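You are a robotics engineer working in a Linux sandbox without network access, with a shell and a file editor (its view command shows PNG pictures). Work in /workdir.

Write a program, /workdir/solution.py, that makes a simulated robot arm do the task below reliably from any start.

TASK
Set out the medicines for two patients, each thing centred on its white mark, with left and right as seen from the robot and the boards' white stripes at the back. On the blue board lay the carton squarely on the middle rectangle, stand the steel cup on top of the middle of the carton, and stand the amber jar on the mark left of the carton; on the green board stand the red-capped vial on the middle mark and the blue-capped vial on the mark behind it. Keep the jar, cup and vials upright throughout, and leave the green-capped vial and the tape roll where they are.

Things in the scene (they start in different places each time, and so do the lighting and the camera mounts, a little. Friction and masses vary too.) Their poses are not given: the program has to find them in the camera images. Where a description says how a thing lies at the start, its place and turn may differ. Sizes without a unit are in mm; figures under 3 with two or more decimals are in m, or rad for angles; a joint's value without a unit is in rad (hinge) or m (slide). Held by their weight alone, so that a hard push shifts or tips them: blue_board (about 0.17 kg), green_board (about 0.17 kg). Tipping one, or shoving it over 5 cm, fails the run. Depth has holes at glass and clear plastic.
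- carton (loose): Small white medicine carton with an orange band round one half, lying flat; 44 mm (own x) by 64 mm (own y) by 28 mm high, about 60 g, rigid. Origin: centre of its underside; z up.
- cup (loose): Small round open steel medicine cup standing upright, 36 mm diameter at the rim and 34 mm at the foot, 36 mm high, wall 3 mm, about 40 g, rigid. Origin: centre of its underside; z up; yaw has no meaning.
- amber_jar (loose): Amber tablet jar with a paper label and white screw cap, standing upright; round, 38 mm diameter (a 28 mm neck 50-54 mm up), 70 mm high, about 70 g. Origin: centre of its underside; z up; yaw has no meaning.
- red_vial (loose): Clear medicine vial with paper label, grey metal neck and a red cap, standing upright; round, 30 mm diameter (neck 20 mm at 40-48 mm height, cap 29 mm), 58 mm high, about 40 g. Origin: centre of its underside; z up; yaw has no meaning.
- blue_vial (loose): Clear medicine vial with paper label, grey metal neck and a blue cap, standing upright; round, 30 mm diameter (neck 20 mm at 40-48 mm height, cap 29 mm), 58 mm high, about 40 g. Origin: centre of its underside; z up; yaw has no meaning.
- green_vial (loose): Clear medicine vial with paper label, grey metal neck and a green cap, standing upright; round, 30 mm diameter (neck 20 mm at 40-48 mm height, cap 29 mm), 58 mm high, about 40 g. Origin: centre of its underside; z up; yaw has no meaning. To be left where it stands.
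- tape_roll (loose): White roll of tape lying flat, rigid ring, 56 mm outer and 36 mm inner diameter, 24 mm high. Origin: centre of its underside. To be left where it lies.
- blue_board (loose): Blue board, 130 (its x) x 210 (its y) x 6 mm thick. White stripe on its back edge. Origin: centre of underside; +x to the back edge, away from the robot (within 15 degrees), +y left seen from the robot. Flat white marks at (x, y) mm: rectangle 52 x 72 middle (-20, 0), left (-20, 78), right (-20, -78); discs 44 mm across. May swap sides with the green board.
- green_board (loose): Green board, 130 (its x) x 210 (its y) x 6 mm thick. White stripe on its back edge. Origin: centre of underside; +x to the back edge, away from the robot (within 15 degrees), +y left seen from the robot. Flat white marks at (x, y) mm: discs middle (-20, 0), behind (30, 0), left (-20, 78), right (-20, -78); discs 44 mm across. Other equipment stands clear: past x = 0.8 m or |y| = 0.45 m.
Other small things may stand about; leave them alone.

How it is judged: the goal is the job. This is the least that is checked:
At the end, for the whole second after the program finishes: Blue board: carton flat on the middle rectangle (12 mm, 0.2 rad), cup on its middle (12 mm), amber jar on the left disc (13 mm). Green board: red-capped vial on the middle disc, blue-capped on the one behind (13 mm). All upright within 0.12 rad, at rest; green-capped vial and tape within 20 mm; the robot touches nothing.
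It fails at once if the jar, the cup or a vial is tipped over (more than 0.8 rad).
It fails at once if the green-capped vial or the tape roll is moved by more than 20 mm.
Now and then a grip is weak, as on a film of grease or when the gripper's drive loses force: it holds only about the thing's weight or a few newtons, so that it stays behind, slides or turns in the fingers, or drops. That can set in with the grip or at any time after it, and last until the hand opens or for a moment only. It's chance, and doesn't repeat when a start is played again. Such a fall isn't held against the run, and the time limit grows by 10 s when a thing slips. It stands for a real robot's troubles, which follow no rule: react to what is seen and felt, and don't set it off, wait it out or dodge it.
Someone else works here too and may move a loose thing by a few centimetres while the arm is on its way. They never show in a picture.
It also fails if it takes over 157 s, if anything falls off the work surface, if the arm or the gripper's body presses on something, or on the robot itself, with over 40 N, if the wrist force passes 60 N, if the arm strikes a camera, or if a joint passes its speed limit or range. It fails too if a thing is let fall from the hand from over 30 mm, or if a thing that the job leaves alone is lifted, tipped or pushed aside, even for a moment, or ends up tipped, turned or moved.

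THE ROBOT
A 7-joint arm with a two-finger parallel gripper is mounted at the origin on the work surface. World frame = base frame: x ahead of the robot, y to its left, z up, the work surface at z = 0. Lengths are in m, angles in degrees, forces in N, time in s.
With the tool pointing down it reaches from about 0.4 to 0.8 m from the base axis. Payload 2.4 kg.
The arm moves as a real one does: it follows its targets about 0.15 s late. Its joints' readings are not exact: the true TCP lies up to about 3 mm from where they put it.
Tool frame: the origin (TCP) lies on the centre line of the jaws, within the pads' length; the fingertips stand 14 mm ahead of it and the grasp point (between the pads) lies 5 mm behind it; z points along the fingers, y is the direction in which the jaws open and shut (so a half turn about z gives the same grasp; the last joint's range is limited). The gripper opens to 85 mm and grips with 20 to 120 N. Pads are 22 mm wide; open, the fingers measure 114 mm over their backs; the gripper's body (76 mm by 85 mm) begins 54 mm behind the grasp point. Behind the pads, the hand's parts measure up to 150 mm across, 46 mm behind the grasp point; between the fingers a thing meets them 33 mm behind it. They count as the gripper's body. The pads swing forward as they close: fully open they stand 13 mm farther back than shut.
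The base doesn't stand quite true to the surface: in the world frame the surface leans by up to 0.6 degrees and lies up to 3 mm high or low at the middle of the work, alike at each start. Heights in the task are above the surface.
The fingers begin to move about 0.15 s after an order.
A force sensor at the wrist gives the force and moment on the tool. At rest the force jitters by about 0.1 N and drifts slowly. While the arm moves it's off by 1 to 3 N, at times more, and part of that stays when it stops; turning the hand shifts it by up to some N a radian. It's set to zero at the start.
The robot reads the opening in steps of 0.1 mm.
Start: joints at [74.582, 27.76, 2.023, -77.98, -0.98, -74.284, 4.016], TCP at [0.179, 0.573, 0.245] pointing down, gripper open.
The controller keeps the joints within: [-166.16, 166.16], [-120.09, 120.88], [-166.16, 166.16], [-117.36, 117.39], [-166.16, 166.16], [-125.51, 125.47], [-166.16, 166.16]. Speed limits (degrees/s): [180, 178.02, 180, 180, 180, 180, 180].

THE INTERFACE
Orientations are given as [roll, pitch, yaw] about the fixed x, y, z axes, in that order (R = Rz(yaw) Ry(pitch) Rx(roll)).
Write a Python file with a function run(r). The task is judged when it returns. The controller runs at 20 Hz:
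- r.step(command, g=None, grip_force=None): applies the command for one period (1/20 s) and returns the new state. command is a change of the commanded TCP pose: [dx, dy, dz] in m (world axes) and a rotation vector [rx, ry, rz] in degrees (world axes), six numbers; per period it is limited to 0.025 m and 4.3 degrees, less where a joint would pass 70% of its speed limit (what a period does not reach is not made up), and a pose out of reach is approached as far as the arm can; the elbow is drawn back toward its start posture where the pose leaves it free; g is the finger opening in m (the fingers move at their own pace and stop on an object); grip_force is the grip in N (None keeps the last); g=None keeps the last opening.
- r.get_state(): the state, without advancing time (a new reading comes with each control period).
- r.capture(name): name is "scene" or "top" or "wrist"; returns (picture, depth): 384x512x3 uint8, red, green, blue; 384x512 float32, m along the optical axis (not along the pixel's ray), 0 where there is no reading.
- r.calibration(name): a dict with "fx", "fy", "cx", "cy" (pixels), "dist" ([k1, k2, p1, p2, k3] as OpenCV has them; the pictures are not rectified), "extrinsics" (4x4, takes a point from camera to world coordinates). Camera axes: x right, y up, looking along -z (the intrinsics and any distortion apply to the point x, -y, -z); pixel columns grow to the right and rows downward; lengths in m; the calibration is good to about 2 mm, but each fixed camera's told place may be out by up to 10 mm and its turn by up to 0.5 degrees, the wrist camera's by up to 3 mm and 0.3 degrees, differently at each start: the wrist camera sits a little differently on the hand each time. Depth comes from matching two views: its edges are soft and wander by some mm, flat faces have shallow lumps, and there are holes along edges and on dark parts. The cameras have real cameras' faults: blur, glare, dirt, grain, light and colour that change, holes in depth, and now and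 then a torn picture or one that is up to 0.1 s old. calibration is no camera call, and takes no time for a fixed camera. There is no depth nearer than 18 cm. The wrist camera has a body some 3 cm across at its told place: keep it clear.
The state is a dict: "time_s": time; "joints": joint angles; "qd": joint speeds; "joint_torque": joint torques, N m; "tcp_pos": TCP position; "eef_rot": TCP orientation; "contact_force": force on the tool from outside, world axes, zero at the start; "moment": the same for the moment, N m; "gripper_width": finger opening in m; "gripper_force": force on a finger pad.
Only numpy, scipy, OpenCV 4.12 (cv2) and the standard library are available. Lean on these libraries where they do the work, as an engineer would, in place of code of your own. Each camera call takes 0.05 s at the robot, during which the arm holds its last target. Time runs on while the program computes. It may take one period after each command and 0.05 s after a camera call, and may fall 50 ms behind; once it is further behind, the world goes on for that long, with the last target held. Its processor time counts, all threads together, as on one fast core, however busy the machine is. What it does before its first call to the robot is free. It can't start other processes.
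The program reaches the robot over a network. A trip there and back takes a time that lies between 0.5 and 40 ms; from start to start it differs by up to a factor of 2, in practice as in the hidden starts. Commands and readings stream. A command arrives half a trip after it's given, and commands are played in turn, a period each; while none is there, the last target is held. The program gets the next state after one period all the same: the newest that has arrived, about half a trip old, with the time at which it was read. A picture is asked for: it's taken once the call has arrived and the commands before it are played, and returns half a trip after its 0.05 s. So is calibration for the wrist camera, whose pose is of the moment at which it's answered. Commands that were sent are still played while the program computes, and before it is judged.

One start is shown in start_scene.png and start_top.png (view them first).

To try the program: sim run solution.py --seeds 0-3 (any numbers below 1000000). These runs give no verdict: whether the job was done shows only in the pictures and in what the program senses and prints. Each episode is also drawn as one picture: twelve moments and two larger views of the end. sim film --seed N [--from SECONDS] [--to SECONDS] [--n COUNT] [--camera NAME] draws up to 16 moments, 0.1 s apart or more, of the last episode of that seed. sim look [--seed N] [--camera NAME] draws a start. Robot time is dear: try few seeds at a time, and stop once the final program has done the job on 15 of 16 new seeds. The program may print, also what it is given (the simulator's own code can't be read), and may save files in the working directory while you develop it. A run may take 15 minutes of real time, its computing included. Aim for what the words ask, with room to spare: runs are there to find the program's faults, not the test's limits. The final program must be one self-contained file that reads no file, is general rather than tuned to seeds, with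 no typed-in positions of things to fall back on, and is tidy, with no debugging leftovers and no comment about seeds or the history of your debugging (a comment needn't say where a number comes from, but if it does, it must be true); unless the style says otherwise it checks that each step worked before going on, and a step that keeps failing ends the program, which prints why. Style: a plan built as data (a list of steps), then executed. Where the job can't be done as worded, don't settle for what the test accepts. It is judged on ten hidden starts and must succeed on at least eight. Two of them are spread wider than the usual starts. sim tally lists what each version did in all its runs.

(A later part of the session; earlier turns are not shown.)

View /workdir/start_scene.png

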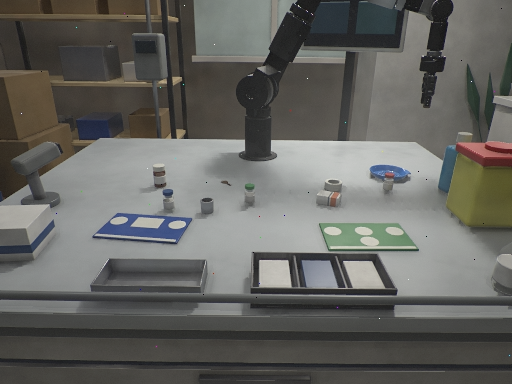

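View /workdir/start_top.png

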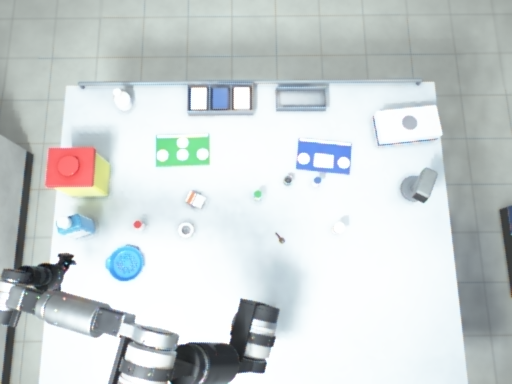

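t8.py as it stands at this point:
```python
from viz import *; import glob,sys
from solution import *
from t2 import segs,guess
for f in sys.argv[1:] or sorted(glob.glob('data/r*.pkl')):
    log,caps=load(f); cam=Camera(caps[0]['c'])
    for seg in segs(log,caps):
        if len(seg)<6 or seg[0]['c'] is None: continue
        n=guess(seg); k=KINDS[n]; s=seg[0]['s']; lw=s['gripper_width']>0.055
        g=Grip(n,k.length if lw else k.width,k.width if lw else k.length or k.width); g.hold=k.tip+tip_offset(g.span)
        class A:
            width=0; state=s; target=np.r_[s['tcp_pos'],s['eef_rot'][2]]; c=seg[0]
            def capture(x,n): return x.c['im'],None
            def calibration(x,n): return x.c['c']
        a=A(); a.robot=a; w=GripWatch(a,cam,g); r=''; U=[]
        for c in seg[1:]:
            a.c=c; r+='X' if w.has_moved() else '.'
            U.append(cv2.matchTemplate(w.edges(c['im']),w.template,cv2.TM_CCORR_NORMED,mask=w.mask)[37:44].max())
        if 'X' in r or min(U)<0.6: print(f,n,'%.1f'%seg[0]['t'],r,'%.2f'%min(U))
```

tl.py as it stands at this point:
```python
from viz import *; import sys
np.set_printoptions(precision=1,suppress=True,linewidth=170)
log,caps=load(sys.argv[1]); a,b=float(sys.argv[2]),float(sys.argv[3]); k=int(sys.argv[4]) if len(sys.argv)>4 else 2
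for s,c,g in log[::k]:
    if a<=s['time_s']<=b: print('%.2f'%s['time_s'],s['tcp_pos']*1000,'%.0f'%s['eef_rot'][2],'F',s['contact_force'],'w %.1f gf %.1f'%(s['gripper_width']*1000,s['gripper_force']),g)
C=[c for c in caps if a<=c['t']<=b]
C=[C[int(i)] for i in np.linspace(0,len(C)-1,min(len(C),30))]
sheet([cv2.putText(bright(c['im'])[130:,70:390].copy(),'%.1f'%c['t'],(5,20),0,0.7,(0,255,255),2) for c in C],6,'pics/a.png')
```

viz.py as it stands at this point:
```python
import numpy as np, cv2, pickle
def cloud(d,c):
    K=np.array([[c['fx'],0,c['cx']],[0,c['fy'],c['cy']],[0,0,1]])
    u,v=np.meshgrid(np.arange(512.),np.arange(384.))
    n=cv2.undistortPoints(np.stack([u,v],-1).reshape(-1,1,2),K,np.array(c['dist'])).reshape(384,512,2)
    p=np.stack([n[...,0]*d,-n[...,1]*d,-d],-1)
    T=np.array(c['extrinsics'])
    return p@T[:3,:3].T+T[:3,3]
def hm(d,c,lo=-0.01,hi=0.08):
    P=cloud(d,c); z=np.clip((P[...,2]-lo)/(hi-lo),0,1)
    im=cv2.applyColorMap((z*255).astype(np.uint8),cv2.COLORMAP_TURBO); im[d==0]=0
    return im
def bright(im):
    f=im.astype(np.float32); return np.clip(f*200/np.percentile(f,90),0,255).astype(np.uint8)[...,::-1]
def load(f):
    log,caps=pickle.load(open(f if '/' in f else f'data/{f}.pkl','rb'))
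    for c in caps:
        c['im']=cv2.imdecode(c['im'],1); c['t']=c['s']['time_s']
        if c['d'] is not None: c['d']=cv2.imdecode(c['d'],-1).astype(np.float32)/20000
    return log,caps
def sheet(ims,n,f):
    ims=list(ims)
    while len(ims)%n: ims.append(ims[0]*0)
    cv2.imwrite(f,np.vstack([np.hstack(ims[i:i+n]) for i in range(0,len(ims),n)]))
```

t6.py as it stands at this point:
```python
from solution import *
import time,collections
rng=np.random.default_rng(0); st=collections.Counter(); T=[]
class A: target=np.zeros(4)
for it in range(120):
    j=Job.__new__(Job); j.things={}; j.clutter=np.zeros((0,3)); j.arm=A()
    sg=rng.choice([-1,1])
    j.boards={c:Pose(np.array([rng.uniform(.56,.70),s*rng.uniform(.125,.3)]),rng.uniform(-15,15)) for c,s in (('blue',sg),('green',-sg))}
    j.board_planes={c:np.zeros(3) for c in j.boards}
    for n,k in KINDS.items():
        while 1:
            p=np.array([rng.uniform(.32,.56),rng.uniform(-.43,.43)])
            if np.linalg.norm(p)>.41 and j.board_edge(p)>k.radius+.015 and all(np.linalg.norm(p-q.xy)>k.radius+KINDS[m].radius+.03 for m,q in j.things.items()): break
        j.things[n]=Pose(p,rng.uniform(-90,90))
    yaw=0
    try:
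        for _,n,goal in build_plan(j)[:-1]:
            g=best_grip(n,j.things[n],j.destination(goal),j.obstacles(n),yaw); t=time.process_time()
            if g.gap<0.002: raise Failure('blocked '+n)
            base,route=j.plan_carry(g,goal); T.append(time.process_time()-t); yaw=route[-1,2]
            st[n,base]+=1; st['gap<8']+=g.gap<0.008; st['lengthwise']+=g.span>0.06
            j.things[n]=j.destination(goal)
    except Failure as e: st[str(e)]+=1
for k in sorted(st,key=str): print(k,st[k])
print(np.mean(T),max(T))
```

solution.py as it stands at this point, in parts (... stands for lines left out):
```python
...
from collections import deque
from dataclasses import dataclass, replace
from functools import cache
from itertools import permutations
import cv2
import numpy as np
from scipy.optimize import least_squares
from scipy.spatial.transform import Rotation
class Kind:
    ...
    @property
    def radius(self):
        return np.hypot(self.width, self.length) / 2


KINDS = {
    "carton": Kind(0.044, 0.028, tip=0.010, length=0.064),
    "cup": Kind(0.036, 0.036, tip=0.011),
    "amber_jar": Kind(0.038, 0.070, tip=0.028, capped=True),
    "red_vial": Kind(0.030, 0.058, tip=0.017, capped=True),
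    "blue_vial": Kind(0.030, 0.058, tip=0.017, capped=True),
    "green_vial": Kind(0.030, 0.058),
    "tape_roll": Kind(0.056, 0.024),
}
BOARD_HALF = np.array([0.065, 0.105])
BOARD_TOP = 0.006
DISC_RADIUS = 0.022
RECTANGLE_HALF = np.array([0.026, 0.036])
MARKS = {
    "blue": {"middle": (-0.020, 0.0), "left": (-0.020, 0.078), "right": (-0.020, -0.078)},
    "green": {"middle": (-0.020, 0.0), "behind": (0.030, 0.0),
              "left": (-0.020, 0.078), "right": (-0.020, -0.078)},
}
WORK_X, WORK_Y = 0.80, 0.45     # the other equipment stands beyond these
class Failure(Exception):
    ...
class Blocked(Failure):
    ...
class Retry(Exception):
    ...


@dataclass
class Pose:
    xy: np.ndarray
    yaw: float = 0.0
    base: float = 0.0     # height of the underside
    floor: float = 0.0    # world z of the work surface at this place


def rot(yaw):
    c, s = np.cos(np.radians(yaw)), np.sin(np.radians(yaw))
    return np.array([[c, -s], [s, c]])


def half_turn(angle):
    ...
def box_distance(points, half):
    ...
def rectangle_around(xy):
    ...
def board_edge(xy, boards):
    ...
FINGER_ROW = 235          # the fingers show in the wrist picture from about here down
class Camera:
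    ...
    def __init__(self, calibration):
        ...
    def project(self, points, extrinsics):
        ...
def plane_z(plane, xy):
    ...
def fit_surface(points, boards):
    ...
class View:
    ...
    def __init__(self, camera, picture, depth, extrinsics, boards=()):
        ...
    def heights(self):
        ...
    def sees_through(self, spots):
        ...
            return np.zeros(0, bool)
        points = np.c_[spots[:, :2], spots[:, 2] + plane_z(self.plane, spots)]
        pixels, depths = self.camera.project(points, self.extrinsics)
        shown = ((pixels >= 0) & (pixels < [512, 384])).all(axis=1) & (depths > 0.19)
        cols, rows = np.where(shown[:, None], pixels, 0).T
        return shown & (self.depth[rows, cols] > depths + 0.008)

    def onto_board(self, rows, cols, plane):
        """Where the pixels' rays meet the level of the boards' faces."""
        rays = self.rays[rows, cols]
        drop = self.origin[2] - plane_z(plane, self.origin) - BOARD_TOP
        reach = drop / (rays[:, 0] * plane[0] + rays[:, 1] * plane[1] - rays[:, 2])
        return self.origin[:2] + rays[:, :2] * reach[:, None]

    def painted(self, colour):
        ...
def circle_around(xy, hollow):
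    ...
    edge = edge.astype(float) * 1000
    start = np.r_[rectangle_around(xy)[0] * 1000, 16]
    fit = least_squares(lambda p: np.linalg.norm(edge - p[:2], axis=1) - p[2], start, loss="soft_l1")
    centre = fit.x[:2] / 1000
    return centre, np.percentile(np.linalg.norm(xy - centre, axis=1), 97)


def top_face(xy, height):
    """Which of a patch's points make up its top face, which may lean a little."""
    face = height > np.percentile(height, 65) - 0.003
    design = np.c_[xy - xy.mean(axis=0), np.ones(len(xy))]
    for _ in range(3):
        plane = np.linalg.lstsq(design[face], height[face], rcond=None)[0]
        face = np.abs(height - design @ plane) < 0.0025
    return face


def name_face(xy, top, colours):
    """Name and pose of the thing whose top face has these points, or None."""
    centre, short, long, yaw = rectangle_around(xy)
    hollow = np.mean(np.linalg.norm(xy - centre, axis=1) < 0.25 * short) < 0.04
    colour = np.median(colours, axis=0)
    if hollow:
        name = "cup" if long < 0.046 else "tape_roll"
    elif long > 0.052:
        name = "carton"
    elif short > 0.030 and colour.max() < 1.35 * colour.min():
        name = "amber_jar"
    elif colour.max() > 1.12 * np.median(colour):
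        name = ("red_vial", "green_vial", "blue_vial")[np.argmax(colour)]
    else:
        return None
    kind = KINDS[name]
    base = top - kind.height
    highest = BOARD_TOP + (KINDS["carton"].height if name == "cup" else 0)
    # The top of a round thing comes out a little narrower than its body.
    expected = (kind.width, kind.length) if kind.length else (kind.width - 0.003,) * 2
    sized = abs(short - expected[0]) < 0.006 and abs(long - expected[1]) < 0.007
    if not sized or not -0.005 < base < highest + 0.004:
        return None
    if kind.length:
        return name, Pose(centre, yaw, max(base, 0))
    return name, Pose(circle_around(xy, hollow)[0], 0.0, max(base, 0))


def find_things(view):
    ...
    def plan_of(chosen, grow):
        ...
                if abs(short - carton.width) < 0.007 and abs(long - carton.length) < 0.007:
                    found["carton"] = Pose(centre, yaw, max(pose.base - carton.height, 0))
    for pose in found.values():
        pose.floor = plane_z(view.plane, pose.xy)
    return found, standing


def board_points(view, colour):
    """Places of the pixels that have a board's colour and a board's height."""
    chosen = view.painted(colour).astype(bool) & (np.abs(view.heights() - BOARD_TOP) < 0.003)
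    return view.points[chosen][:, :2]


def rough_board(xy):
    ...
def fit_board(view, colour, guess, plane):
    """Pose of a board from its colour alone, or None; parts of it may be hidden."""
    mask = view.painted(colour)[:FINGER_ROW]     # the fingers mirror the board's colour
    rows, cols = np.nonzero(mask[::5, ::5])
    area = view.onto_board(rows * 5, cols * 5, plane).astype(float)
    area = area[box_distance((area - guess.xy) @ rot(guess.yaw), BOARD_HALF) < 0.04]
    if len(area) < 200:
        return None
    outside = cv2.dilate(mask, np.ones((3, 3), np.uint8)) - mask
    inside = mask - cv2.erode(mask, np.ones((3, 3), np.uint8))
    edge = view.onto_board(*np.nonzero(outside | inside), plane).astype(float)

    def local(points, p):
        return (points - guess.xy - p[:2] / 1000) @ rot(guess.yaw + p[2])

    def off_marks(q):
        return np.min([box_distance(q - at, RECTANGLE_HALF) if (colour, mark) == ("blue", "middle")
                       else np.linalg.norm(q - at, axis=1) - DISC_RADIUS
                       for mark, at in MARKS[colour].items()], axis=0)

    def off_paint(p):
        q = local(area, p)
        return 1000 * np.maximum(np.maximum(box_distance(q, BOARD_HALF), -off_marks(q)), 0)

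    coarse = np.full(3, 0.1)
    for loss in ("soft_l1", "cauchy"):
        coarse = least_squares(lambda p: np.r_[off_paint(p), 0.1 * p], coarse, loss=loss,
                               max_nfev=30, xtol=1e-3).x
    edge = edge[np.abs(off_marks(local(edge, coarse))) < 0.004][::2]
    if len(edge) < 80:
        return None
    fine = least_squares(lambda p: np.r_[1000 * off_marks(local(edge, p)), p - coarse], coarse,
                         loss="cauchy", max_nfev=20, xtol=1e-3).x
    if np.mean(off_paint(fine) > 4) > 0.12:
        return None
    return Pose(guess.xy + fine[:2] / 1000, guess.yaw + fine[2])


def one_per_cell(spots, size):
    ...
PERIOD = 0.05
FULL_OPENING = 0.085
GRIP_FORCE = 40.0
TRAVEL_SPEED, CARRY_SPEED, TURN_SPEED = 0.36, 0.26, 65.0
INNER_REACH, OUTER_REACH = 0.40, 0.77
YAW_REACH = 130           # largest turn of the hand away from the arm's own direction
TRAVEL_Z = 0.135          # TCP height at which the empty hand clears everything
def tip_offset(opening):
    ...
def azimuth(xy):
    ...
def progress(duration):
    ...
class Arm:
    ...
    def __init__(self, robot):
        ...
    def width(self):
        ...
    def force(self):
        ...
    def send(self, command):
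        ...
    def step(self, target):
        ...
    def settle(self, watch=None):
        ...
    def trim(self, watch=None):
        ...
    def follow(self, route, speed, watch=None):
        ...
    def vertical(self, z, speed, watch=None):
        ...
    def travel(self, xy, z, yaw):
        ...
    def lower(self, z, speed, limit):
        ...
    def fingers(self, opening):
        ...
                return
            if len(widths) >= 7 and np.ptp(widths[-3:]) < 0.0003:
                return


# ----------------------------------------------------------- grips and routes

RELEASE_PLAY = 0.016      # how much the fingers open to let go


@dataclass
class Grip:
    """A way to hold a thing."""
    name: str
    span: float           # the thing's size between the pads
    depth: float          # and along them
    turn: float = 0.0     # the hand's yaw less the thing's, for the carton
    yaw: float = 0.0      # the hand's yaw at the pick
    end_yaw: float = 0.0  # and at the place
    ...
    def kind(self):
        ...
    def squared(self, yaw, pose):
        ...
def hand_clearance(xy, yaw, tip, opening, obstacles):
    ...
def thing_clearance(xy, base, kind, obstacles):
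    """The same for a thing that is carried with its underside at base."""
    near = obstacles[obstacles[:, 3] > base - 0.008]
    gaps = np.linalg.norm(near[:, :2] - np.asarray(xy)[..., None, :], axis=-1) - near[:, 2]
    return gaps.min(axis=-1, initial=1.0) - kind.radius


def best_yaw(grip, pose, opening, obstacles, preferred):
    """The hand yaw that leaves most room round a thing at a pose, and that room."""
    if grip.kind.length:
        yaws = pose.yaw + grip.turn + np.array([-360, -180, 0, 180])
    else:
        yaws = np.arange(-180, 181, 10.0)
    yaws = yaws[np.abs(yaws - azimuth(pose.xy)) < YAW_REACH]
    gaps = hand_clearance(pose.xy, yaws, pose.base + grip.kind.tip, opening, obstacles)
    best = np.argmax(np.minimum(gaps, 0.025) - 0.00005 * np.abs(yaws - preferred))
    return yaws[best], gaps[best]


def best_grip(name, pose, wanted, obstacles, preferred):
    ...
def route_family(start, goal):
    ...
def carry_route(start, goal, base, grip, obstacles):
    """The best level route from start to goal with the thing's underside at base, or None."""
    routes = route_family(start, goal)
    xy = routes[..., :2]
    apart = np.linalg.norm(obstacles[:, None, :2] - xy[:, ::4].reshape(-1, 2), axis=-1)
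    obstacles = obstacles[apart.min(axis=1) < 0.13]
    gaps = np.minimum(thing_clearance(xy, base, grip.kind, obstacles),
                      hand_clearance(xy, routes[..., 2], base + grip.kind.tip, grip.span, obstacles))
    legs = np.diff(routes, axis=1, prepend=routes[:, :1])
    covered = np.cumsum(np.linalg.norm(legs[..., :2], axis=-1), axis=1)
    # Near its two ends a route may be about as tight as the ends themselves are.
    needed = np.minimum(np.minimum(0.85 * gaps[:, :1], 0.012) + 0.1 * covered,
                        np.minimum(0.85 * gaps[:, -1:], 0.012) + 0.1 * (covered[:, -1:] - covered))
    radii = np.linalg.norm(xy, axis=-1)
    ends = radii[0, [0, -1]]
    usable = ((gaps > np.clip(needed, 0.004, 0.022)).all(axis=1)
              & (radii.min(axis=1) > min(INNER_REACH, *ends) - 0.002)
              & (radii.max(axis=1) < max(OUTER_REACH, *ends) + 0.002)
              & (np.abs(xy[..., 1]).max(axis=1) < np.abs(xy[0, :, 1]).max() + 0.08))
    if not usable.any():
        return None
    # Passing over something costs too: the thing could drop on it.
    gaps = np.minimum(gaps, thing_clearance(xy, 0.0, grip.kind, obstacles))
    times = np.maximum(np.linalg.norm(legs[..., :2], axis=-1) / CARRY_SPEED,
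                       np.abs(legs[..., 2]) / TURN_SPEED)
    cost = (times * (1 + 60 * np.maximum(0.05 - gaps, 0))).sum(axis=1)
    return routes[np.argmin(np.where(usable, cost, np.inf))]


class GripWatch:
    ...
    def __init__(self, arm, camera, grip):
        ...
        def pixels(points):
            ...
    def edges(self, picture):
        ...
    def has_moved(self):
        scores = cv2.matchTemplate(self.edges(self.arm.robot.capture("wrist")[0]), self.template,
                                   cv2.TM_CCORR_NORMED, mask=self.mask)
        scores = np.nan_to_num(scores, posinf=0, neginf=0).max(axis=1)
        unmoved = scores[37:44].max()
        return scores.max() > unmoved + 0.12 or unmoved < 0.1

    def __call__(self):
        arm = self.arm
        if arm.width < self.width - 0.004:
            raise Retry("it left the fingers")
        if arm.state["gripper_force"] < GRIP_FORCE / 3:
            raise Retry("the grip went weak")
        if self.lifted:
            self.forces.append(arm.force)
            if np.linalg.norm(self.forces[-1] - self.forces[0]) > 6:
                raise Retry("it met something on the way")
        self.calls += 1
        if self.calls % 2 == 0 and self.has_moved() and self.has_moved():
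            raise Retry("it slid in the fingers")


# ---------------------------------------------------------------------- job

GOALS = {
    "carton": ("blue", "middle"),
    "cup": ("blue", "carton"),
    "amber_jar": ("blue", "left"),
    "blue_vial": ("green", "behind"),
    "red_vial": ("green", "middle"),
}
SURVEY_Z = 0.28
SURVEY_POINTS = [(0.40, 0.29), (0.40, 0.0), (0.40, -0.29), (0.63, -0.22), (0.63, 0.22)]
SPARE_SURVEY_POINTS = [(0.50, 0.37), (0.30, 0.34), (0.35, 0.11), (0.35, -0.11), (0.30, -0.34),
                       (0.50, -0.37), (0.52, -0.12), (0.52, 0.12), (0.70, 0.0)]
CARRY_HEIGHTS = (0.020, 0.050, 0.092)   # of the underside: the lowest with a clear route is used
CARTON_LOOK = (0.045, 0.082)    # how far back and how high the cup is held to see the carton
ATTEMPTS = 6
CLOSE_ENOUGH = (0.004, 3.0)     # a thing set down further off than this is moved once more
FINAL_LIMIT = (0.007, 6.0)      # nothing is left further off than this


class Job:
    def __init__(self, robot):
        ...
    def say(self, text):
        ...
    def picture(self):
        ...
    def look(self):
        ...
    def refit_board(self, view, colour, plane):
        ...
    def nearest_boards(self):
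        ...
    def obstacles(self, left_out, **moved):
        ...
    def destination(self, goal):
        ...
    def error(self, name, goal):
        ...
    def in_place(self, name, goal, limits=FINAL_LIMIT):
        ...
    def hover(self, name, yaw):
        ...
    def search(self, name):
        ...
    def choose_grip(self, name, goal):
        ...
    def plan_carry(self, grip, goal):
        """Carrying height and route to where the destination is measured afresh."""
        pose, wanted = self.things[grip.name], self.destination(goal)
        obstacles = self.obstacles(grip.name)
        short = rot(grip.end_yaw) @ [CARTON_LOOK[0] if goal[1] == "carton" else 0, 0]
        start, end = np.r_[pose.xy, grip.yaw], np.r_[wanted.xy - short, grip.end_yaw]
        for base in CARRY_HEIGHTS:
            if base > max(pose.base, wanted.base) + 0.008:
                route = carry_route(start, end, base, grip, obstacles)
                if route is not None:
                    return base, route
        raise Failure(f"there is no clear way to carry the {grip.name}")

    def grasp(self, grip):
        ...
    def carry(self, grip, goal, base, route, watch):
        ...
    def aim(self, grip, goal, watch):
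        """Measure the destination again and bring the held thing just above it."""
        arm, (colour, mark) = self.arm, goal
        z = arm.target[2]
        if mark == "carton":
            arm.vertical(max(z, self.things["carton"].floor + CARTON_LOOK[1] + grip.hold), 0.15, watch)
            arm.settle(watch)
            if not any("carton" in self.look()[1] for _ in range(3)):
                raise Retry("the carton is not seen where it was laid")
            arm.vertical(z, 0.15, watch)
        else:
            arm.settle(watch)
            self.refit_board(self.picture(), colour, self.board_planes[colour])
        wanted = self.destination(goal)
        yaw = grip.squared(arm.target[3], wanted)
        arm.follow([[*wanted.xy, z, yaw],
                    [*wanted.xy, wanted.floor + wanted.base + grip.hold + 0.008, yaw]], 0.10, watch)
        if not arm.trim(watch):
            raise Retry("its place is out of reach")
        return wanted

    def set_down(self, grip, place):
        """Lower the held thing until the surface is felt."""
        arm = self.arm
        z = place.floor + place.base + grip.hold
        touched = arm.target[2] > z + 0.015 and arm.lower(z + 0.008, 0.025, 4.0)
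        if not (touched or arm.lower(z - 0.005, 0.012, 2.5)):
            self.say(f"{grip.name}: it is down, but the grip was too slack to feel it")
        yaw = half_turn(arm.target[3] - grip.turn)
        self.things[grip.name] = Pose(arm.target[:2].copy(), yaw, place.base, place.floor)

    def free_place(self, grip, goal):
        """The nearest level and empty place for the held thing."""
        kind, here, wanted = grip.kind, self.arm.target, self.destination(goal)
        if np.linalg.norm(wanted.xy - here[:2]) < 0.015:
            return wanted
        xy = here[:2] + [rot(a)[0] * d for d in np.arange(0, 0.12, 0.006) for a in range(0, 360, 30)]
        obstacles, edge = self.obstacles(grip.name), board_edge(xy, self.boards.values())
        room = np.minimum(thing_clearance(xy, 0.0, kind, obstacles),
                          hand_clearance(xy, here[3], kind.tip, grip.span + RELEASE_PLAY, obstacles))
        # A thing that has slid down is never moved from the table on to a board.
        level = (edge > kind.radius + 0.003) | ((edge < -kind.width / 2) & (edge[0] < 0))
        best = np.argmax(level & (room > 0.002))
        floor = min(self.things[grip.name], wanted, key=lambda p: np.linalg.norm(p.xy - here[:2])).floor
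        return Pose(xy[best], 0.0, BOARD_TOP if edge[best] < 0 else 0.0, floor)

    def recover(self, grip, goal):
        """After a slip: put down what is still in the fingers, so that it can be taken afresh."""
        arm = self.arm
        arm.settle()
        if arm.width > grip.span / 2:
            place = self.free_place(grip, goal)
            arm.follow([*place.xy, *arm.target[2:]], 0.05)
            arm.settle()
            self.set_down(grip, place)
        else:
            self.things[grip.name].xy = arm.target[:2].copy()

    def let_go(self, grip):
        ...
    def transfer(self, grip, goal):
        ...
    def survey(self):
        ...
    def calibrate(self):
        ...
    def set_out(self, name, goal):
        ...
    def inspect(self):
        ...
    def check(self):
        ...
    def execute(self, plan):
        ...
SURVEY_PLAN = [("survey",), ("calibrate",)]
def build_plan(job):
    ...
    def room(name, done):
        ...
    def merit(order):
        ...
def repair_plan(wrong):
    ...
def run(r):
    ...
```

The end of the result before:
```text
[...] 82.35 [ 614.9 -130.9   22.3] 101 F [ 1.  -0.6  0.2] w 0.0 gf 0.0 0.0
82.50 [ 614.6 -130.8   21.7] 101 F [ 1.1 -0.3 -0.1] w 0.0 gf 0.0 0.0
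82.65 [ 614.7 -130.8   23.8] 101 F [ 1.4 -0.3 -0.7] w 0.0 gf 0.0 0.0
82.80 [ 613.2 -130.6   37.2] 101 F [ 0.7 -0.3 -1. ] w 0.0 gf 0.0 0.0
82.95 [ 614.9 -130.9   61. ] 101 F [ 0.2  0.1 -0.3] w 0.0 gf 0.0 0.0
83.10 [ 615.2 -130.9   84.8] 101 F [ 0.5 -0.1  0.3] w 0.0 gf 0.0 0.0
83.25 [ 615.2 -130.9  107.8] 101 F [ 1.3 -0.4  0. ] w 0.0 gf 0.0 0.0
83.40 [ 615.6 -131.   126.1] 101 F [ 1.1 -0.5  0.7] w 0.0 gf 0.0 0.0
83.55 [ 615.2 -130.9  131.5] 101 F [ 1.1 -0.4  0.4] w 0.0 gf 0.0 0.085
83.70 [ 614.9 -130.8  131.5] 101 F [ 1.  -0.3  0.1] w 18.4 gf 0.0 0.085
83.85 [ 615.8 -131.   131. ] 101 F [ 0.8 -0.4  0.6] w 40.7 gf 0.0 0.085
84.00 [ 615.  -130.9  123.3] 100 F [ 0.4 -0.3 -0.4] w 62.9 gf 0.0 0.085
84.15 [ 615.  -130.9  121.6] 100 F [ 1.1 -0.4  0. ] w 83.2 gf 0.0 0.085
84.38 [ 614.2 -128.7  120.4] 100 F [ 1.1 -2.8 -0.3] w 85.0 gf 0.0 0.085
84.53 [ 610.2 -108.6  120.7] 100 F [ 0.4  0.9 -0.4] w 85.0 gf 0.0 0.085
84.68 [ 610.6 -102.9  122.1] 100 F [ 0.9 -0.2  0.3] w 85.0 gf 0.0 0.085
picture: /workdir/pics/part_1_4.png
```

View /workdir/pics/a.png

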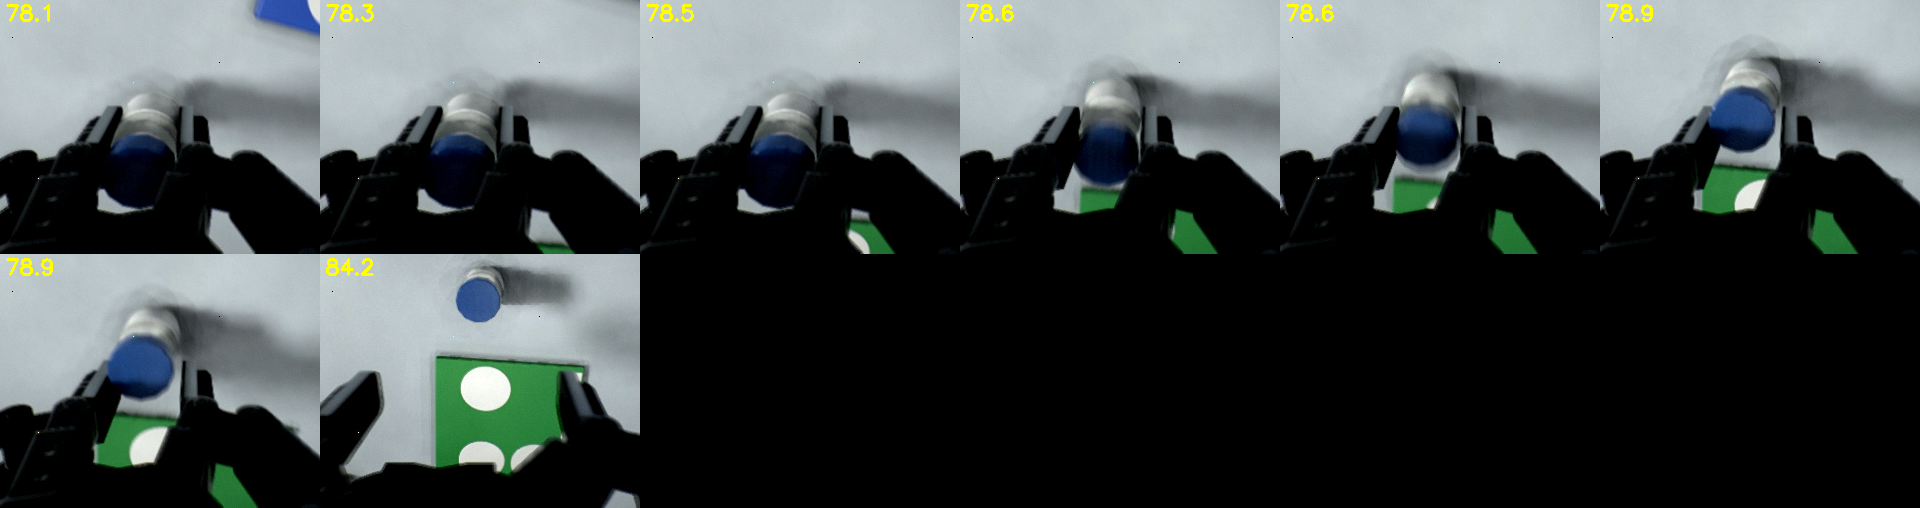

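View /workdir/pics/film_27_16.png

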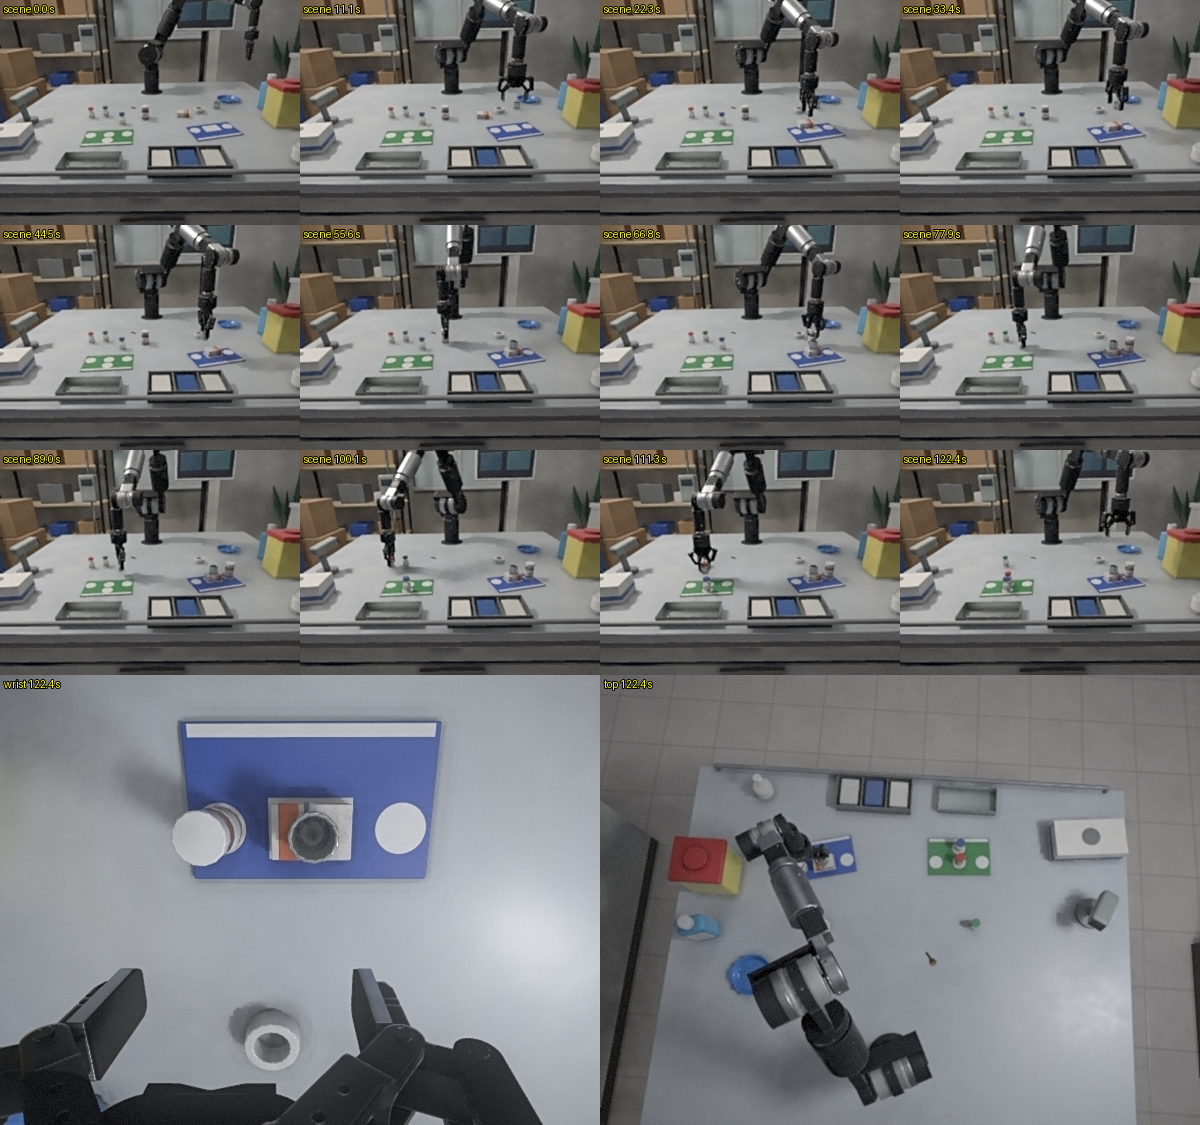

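```bash
cd /workdir; python3 - <<'E'
s=open('part2.py').read()
s=s.replace("or unmoved < 0.1","or unmoved < 0.3")
s=s.replace('''        arm = self.arm
        arm.settle()
        if arm.width > grip.span / 2:
            place''','''        arm = self.arm
        arm.fingers(0.0)
        if arm.width > grip.span / 2:
            place''')
s=s.replace('''        else:
            self.things[grip.name].xy = arm.target[:2].copy()
''','''        else:
            arm.settle()
            self.things[grip.name].xy = arm.target[:2].copy()
''')
open('part2.py','w').write(s)
E
cat part1.py part2.py > solution.py; python3 t8.py
cat > inj3.py <<'E'

_inj={'n':0,'k':0}
_send=Arm.send
def send(self,command):
    if _inj['n']>0 and self.opening==0:
        _inj['n']-=1
        self.state=dict(self.robot.step(list(command),g=0.038,grip_force=40),gripper_force=40.)
        return
    _send(self,command)
Arm.send=send
_call=GripWatch.__call__
def call(self):
    a=self.arm
    if self.width<0.0365 and self.lifted and not hasattr(self,'hit'):
        k=_inj['k']
        if (k<2 and self.calls==26) or (k in(2,3) and a.state['tcp_pos'][2]>0.097):
            self.hit=1; _inj.update(n=9,k=k+1); print('INJECT',a.state['time_s'],a.state['tcp_pos'])
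    _call(self)
GripWatch.__call__=call
for n in ('amber_jar','blue_vial','red_vial'): del GOALS[n]
E
cat solution.py inj3.py rec.py > dev_inj3.py; sim run dev_inj3.py --seeds 10,15
```

```text
data/r1515584.pkl red_vial 60.7 ................................................ 0.56
data/r1517801.pkl cup 42.0 ..XXXX -0.03
data/r1519202.pkl red_vial 77.2 ...XXXXXXXXXXXXXXXXXXXXXXXXXXXXXXXXXXXXXXXXXXXXX 0.04
data/r1597364.pkl red_vial 92.6 .................................. 0.56
data/r1631014.pkl red_vial 79.5 ...................................................... 0.58
data/r1652188.pkl red_vial 62.3 ............................ 0.60
data/r1652188.pkl red_vial 74.8 .................................. 0.57
data/r1652924.pkl amber_jar 47.4 ...XX 0.25
data/r1653988.pkl cup 33.5 ...XX 0.07
data/r1678118.pkl red_vial 88.0 ............................ 0.56
data/r1698018.pkl amber_jar 81.7 .................XXX....................... 0.42
seed 10: ran (65.19 s, 0.44 s of it while the program computed)
  peaks (forces smoothed over 0.04 s; joint_speed as a share of its limit): {'wrist_N': 12.95, 'joint_speed': 0.36}
  printed:
      12.5 s  the camera's told place is out by [-1.3  1.6] mm
      13.6 s  carton: picking up with 70 mm of room, to be carried 20 mm high
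      28.0 s  carton: in place, 2.1 mm off
      30.6 s  cup: picking up with 29 mm of room, to be carried 50 mm high
      39.2 s  cup: it is down, but the grip was too slack to feel it
      40.9 s  cup: the grip went weak
      41.4 s  cup: picking up with 29 mm of room, to be carried 50 mm high
    INJECT 46.6667 [0.34506997 0.30551184 0.07655752]
      51.6 s  cup: it is down, but the grip was too slack to feel it
      52.9 s  cup: it slid in the fingers
      63.6 s  stopped: the cup is not to be seen upright near where it was
    /workdir/data/r1713585.pkl
seed 15: ran (55.67 s, 0.43 s of it while the program computed)
  peaks (forces smoothed over 0.04 s; joint_speed as a share of its limit): {'wrist_N': 11.99, 'joint_speed': 0.33}
  printed:
      12.8 s  the camera's told place is out by [0.2 2.3] mm
      14.9 s  carton: picking up with 31 mm of room, to be carried 20 mm high
      27.1 s  carton: in place, 1.0 mm off
      29.9 s  cup: picking up with 66 mm of room, to be carried 50 mm high
    INJECT 35.5417 [0.54255665 0.40880362 0.07704756]
      40.7 s  cup: it is down, but the grip was too slack to feel it
      42.1 s  cup: it slid in the fingers
      54.0 s  stopped: the cup is not to be seen upright near where it was
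    /workdir/data/r1711471.pkl
seed 10 drawn, picture: /workdir/pics/film_30_10.png
seed 15 drawn, picture: /workdir/pics/film_30_15.png
2 run
```

```bash
cd /workdir; python3 tl.py r1713585 46.5 53.5 3 | cut -c1-90 | head -24; cp pics/a.png pics/b.png; python3 tl.py r1711471 35.3 42.5 3 | cut -c1-90 | head -14; python3 -c "
import cv2,numpy as np
cv2.imwrite('pics/a.png',np.vstack([cv2.imread('pics/b.png'),cv2.imread('pics/a.png')]))"; sim film --seed 10 --from 46.7 --to 48.2 --n 16 --camera wrist
```

View /workdir/pics/a.png

```text
46.54 [332.6 316.8  76.6] 50 F [-0.3  0.6  0. ] w 33.4 gf 39.7 0.0
46.83 [362.6 288.9  76.2] 50 F [ 1.5 -0.7 -0.1] w 33.4 gf 39.7 0.038
47.12 [388.1 263.8  75.9] 50 F [ 0.5  0.1 -0.4] w 38.0 gf 0.0 0.038
47.27 [388.6 263.   75.7] 50 F [-0.2  0.5 -0.1] w 38.0 gf 0.0 0.038
47.42 [388.7 263.1  75.8] 50 F [-0.1  0.3 -0. ] w 38.0 gf 0.0 0.0
47.57 [388.7 263.2  75.7] 50 F [-0.   0.6 -0.2] w 27.2 gf 0.0 0.0
47.72 [388.7 263.1  75.6] 50 F [-0.2  0.5 -0. ] w 4.7 gf 0.0 0.0
47.87 [388.7 263.2  75.6] 50 F [-0.2  0.5  0. ] w 0.0 gf 0.0 0.0
48.02 [388.5 263.3  75.3] 50 F [-0.4  0.2  0.2] w 0.0 gf 0.0 0.0
48.17 [388.9 264.1  73.5] 50 F [-0.2 -0.  -0.3] w 0.0 gf 0.0 0.0
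48.32 [389.  264.1  69.9] 50 F [0.  0.3 0.1] w 0.0 gf 0.0 0.0
48.47 [388.7 263.6  66. ] 50 F [-0.1  0.7  0.3] w 0.0 gf 0.0 0.0
48.62 [388.7 263.5  62.2] 50 F [0.1 0.2 0. ] w 0.0 gf 0.0 0.0
48.77 [388.6 263.4  58.5] 50 F [0.1 0.  0. ] w 0.0 gf 0.0 0.0
48.92 [388.6 263.4  54.8] 50 F [0.1 0.3 0. ] w 0.0 gf 0.0 0.0
49.07 [388.6 263.4  51.1] 50 F [0.1 0.5 0.2] w 0.0 gf 0.0 0.0
49.22 [388.6 263.4  47.5] 50 F [-0.3  0.1  0.1] w 0.0 gf 0.0 0.0
49.37 [388.6 263.4  43.8] 50 F [0.3 0.  0.1] w 0.0 gf 0.0 0.0
49.52 [388.6 263.4  40.1] 50 F [0.  0.3 0.3] w 0.0 gf 0.0 0.0
49.67 [388.6 263.4  36.5] 50 F [0.2 0.1 0.2] w 0.0 gf 0.0 0.0
49.82 [388.5 263.3  34.2] 50 F [0.2 0.3 0.1] w 0.0 gf 0.0 0.0
49.97 [388.6 263.4  33.9] 50 F [ 0.2  0.4 -0. ] w 0.0 gf 0.0 0.0
50.12 [388.7 263.4  33.9] 50 F [ 0.2  0.5 -0.1] w 0.0 gf 0.0 0.0
50.27 [388.7 263.6  33.5] 50 F [ 0.2  0.5 -0. ] w 0.0 gf 0.0 0.0
35.36 [533.4 427.8  77.4] 80 F [-0.5 -0.3  0. ] w 33.7 gf 39.7 0.0
35.59 [545.4 403.   77.1] 80 F [ 0.1  1.  -0.1] w 33.7 gf 39.7 0.038
35.98 [565.9 359.4  77.2] 80 F [-0.5 -0.5  0.6] w 38.0 gf 0.0 0.038
36.28 [572.3 344.9  77. ] 80 F [-0.3 -0.3  0.8] w 38.0 gf 0.0 0.038
36.43 [572.4 344.7  77. ] 80 F [-0.3 -0.1  0.8] w 38.0 gf 0.0 0.0
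36.58 [572.4 344.7  77. ] 80 F [-0.4 -0.   0.5] w 35.5 gf 0.0 0.0
36.73 [572.3 344.8  77. ] 80 F [-0.4 -0.1  0.6] w 13.5 gf 0.0 0.0
36.88 [572.3 344.7  77. ] 80 F [-0.5 -0.   0.7] w 0.0 gf 0.0 0.0
37.03 [572.5 344.4  77. ] 80 F [-0.5  0.   0.7] w 0.0 gf 0.0 0.0
37.18 [572.7 344.4  77. ] 80 F [-0.5  0.   0.7] w 0.0 gf 0.0 0.0
37.33 [573.  344.6  76. ] 80 F [-0.5  0.1  0.9] w 0.0 gf 0.0 0.0
37.48 [572.8 344.3  71.8] 80 F [-0.2 -0.1  0.4] w 0.0 gf 0.0 0.0
37.63 [572.6 344.3  67.6] 80 F [-0.  -0.2  0.5] w 0.0 gf 0.0 0.0
37.78 [572.4 344.6  63.7] 80 F [-0.2  0.1  0.6] w 0.0 gf 0.0 0.0
picture: /workdir/pics/part_2_10.png
```

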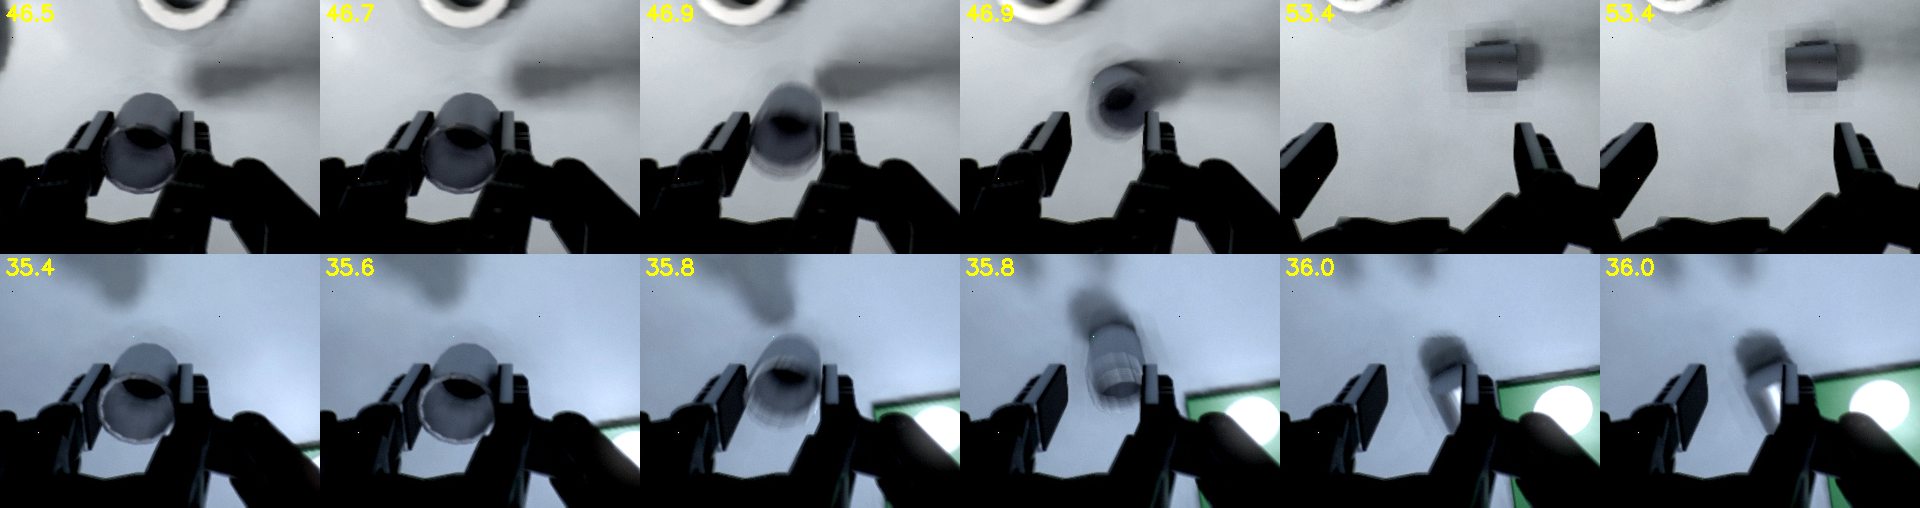

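```bash
cd /workdir; python3 - <<'E'
s=open('part1.py').read()
s=s.replace('''    floor: float = 0.0    # world z of the work surface at this place
''','''    floor: float = 0.0    # world z of the work surface at this place
    band: np.ndarray = None     # middle of the carton's orange band, if it was seen
''')
s=s.replace('''    def onto_board(self, rows, cols, plane):
        """Where the pixels' rays meet the level of the boards' faces."""''','''    def onto_level(self, rows, cols, plane, height=BOARD_TOP):
        """Where the pixels' rays meet the level that lies a given height above the surface."""''')
s=s.replace("self.origin) - BOARD_TOP","self.origin) - height").replace("view.onto_board(","view.onto_level(")
s=s.replace('''def top_face(''','''def is_orange(colours):
    red, green, blue = np.moveaxis(colours, -1, 0)
    return (red > 1.35 * green) & (green > 1.15 * blue) & (red > 20)


def top_face(''')
s=s.replace('''        return name, Pose(centre, yaw, max(base, 0))
''','''        orange = xy[is_orange(colours)]
        band = rectangle_around(orange)[0] if len(orange) > 0.1 * len(xy) else None
        return name, Pose(centre, yaw, max(base, 0), band=band)
''')
s=s.replace('''def board_points(''','''def find_band(view, carton, plane):
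    """Middle of the carton's orange band from its colour alone, or None."""
    count, labels = cv2.connectedComponents(is_orange(view.colour[:FINGER_ROW]).astype(np.uint8))
    for label in 1 + np.argsort(-np.bincount(labels.ravel())[1:])[:min(count - 1, 3)]:
        xy = view.onto_level(*np.nonzero(labels == label), plane, carton.base + KINDS["carton"].height)
        centre, short, long, _ = rectangle_around(xy)
        if (short > 0.008 and abs(long - KINDS["carton"].width) < 0.007
                and np.linalg.norm(centre - carton.xy) < 0.08):
            return centre
    return None


def board_points(''')
s=s.replace("Kind(0.036, 0.036, tip=0.011)","Kind(0.036, 0.036, tip=0.010)")
open('part1.py','w').write(s)

s=open('part2.py').read()
s=s.replace('''RELEASE_PLAY = 0.016      # how much the fingers open to let go
''','''RELEASE_PLAY = 0.016      # how much the fingers open to let go
# Heights of a carried thing's underside. The lowest with a clear route is used: from
# there a thing that slips reaches the surface while it is still between the pads.
CARRY_HEIGHTS = (0.018, 0.048, 0.090)
STANDOFF = 0.077          # the cup stops this far short of the carton, with the camera over it
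''')
a=s.index("CARRY_HEIGHTS = (0.020"); b=s.index("ATTEMPTS = 6"); s=s[:a]+s[b:]
s=s.replace('''def best_yaw(grip, pose, opening, obstacles, preferred):
''','''def route_end(place, yaw):
    """Where a carry ends: over the place, or short of it if it is on top of the carton."""
    heading = np.stack([np.cos(np.radians(yaw)), np.sin(np.radians(yaw))], axis=-1)
    return place.xy - heading * (STANDOFF if place.base > CARRY_HEIGHTS[0] else 0)


def best_yaw(grip, pose, opening, obstacles, preferred):
''')
s=s.replace('''    best = np.argmax(np.minimum(gaps, 0.025) - 0.00005''','''    if pose.base > CARRY_HEIGHTS[0]:
        end = route_end(pose, yaws)
        for xy, base in [(end, CARRY_HEIGHTS[0]), ((end + pose.xy) / 2, pose.base + 0.009)]:
            gaps = np.minimum(gaps, carry_clearance(xy, yaws, base, grip, obstacles))
    best = np.argmax(np.minimum(gaps, 0.020) - 0.00005''')
s=s.replace('''def route_end(''','''def carry_clearance(xy, yaw, base, grip, obstacles):
    return np.minimum(thing_clearance(xy, base, grip.kind, obstacles),
                      hand_clearance(xy, yaw, base + grip.kind.tip, grip.span, obstacles))


def route_end(''')
s=s.replace('''    gaps = np.minimum(thing_clearance(xy, base, grip.kind, obstacles),
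                      hand_clearance(xy, routes[..., 2], base + grip.kind.tip, grip.span, obstacles))
''','''    gaps = carry_clearance(xy, routes[..., 2], base, grip, obstacles)
''')
s=s.replace('''        short = rot(grip.end_yaw) @ [CARTON_LOOK[0] if goal[1] == "carton" else 0, 0]
        start, end = np.r_[pose.xy, grip.yaw], np.r_[wanted.xy - short, grip.end_yaw]
''','''        start, end = np.r_[pose.xy, grip.yaw], np.r_[route_end(wanted, grip.end_yaw), grip.end_yaw]
''').replace("base > max(pose.base, wanted.base) + 0.008","base > pose.base + 0.005")
a=s.index("        z = arm.target[2]\n        if mark"); b=s.index("        if not arm.trim(watch):")
s=s[:a]+'''        arm.settle(watch)
        view, plane = self.picture(), self.board_planes[colour]
        if mark == "carton":
            carton = self.things["carton"]
            band = None if carton.band is None else find_band(view, carton, plane)
            if band is not None and np.linalg.norm(band - carton.band) > 0.006:
                self.say("the carton has been moved")
                carton.xy, carton.band = carton.xy + band - carton.band, band
        else:
            self.refit_board(view, colour, plane)
        wanted = self.destination(goal)
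        yaw = grip.squared(arm.target[3], wanted)
        above = wanted.floor + wanted.base + grip.hold + 0.008
        if above > arm.target[2]:
            arm.vertical(above, 0.10, watch)
        arm.follow([[*wanted.xy, arm.target[2], yaw], [*wanted.xy, above, yaw]], 0.10, watch)
'''+s[b:]
s=s.replace('''            arm.follow([*place.xy, *arm.target[2:]], 0.05)
            arm.settle()
            self.set_down(grip, place)
        else:
            arm.settle()
''','''            arm.follow([*place.xy, *arm.target[2:]], 0.05)
        arm.settle()
        if arm.width > grip.span / 2:
            self.set_down(grip, place)
        else:
''').replace('''        if arm.width > grip.span / 2:
            place = self.free_place(grip, goal)
''','''        place = self.free_place(grip, goal)
        if arm.width > grip.span / 2:
''')
s=s.replace("if np.linalg.norm(wanted.xy - here[:2]) < 0.015:","if np.linalg.norm(wanted.xy - here[:2]) < (0.035 if goal[1] == \"carton\" else 0.015):")
open('part2.py','w').write(s)
E
cat part1.py part2.py > solution.py; sed -i 's/j.board_edge(p)/board_edge(p,j.boards.values())/' t6.py; python3 t6.py
cat > t10.py <<'E'
from viz import *; import glob,sys
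from solution import *
np.set_printoptions(precision=1,suppress=True,linewidth=200)
for f in sys.argv[1:]:
    log,caps=load(f); cam=Camera(caps[0]['c']); out=[]; last=None
    for c in caps:
        if c['c'] is None or c['t']>60 or c['s']['tcp_pos'][2]>0.2: continue
        v=View(cam,c['im'],c['d'],c['c']['extrinsics']); F=find_things(v)[0] if v.plane is not None else {}
        if 'carton' in F and np.linalg.norm(F['carton'].xy-c['s']['tcp_pos'][:2])<0.01 and 'cup' not in F:
            last=F['carton']; pl=v.plane
            out.append('noband' if last.band is None else str((last.band-last.xy)@rot(last.yaw)*1e3))
        elif last and last.band is not None and log[c['i']-2][2]==0 and np.linalg.norm(last.xy-c['s']['tcp_pos'][:2])<0.09 and c['s']['gripper_width']<0.036:
            b=find_band(v,last,pl); out.append('LOW '+('none' if b is None else str((b-last.band)*1e3)))
    print(f,*out[-4:])
E
python3 t10.py $(ls -t data/r*.pkl | head -18)
```

```text
('amber_jar', 0.018) 105
('amber_jar', 0.048) 14
('amber_jar', 0.09) 1
('blue_vial', 0.018) 116
('blue_vial', 0.048) 3
('blue_vial', 0.09) 1
('carton', 0.018) 111
('carton', 0.048) 8
('carton', 0.09) 1
('cup', 0.018) 82
('cup', 0.048) 37
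('cup', 0.09) 1
('red_vial', 0.018) 120
gap<8 0
lengthwise 8
0.010073539818333343 0.023031334000000125
data/r1713585.pkl [ 0.1 17.6] [ 0. 18.] [ 0.  17.5] [-0.5 17.7]
data/r1711471.pkl [ 0.2 18. ] [ 0.2 18.2] [-0.  17.7] [-0.1 17.6]
data/r1698018.pkl [-1.1 17.5] [-0.1 18.2] [ 0.1 17.9] LOW [-0.3 -0.2]
data/r1678118.pkl [-0.  17.4] [-0.3 18.2] [ 0.  17.7] LOW [ 0.2 -0.3]
data/r1676915.pkl [ 0. 18.] [-0.  17.9] LOW [-0.1  0. ]
data/r1653988.pkl [-0.3 18.6] [-0.  17.9] [-0.1 18.1] LOW [-0.5  0.3]
data/r1653230.pkl [-0.2 17.7] [-0.1 17.7] [ 0.  18.2] LOW [ 0.1 -0.3]
data/r1652924.pkl [-0.1 17.5] [-0.  17.7] [-0.1 17.9] LOW [ 0.2 -0.1]
data/r1652188.pkl [-0.3 17.7] [-0.  18.3] [-0.1 17.9] LOW [ 0.  -0.2]
data/r1633156.pkl [ 0.1 17.8] [-0.3 18.1] [ 0.  17.5] LOW [ 0.1 -0.1]
data/r1632449.pkl [-0.  17.7] [ 0.  17.6] [-0.6 17.8] LOW [ 0.4 -0.2]
data/r1632397.pkl [ 0.  18.2] [ 0.2 17.8] [-0.4 17.9] LOW [0.4 0.1]
data/r1631014.pkl [-0.1 17.8] [-0.  17.8] [-0.2 18.1] LOW [-0.4  1.4]
data/r1599721.pkl [ 0.1 17.6] [ 0.  17.9] [-0.1 17.4] LOW [0.1 0.3]
data/r1597364.pkl [ 0.  18.5] [ 0.  18.3] [ 0.3 18.5] LOW [-0.4 -0. ]
data/r1563682.pkl [-0.1 18.2] [-0.2 17.7] [-0.2 17.7]
data/r1563670.pkl [-0. 18.] [ 0.1 17.9] [-0.3 17.4]
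data/r1562843.pkl [-0.3 17.7] [-0.3 17.7] [ 0.2 17.7] [ 0.2 17.7]
```

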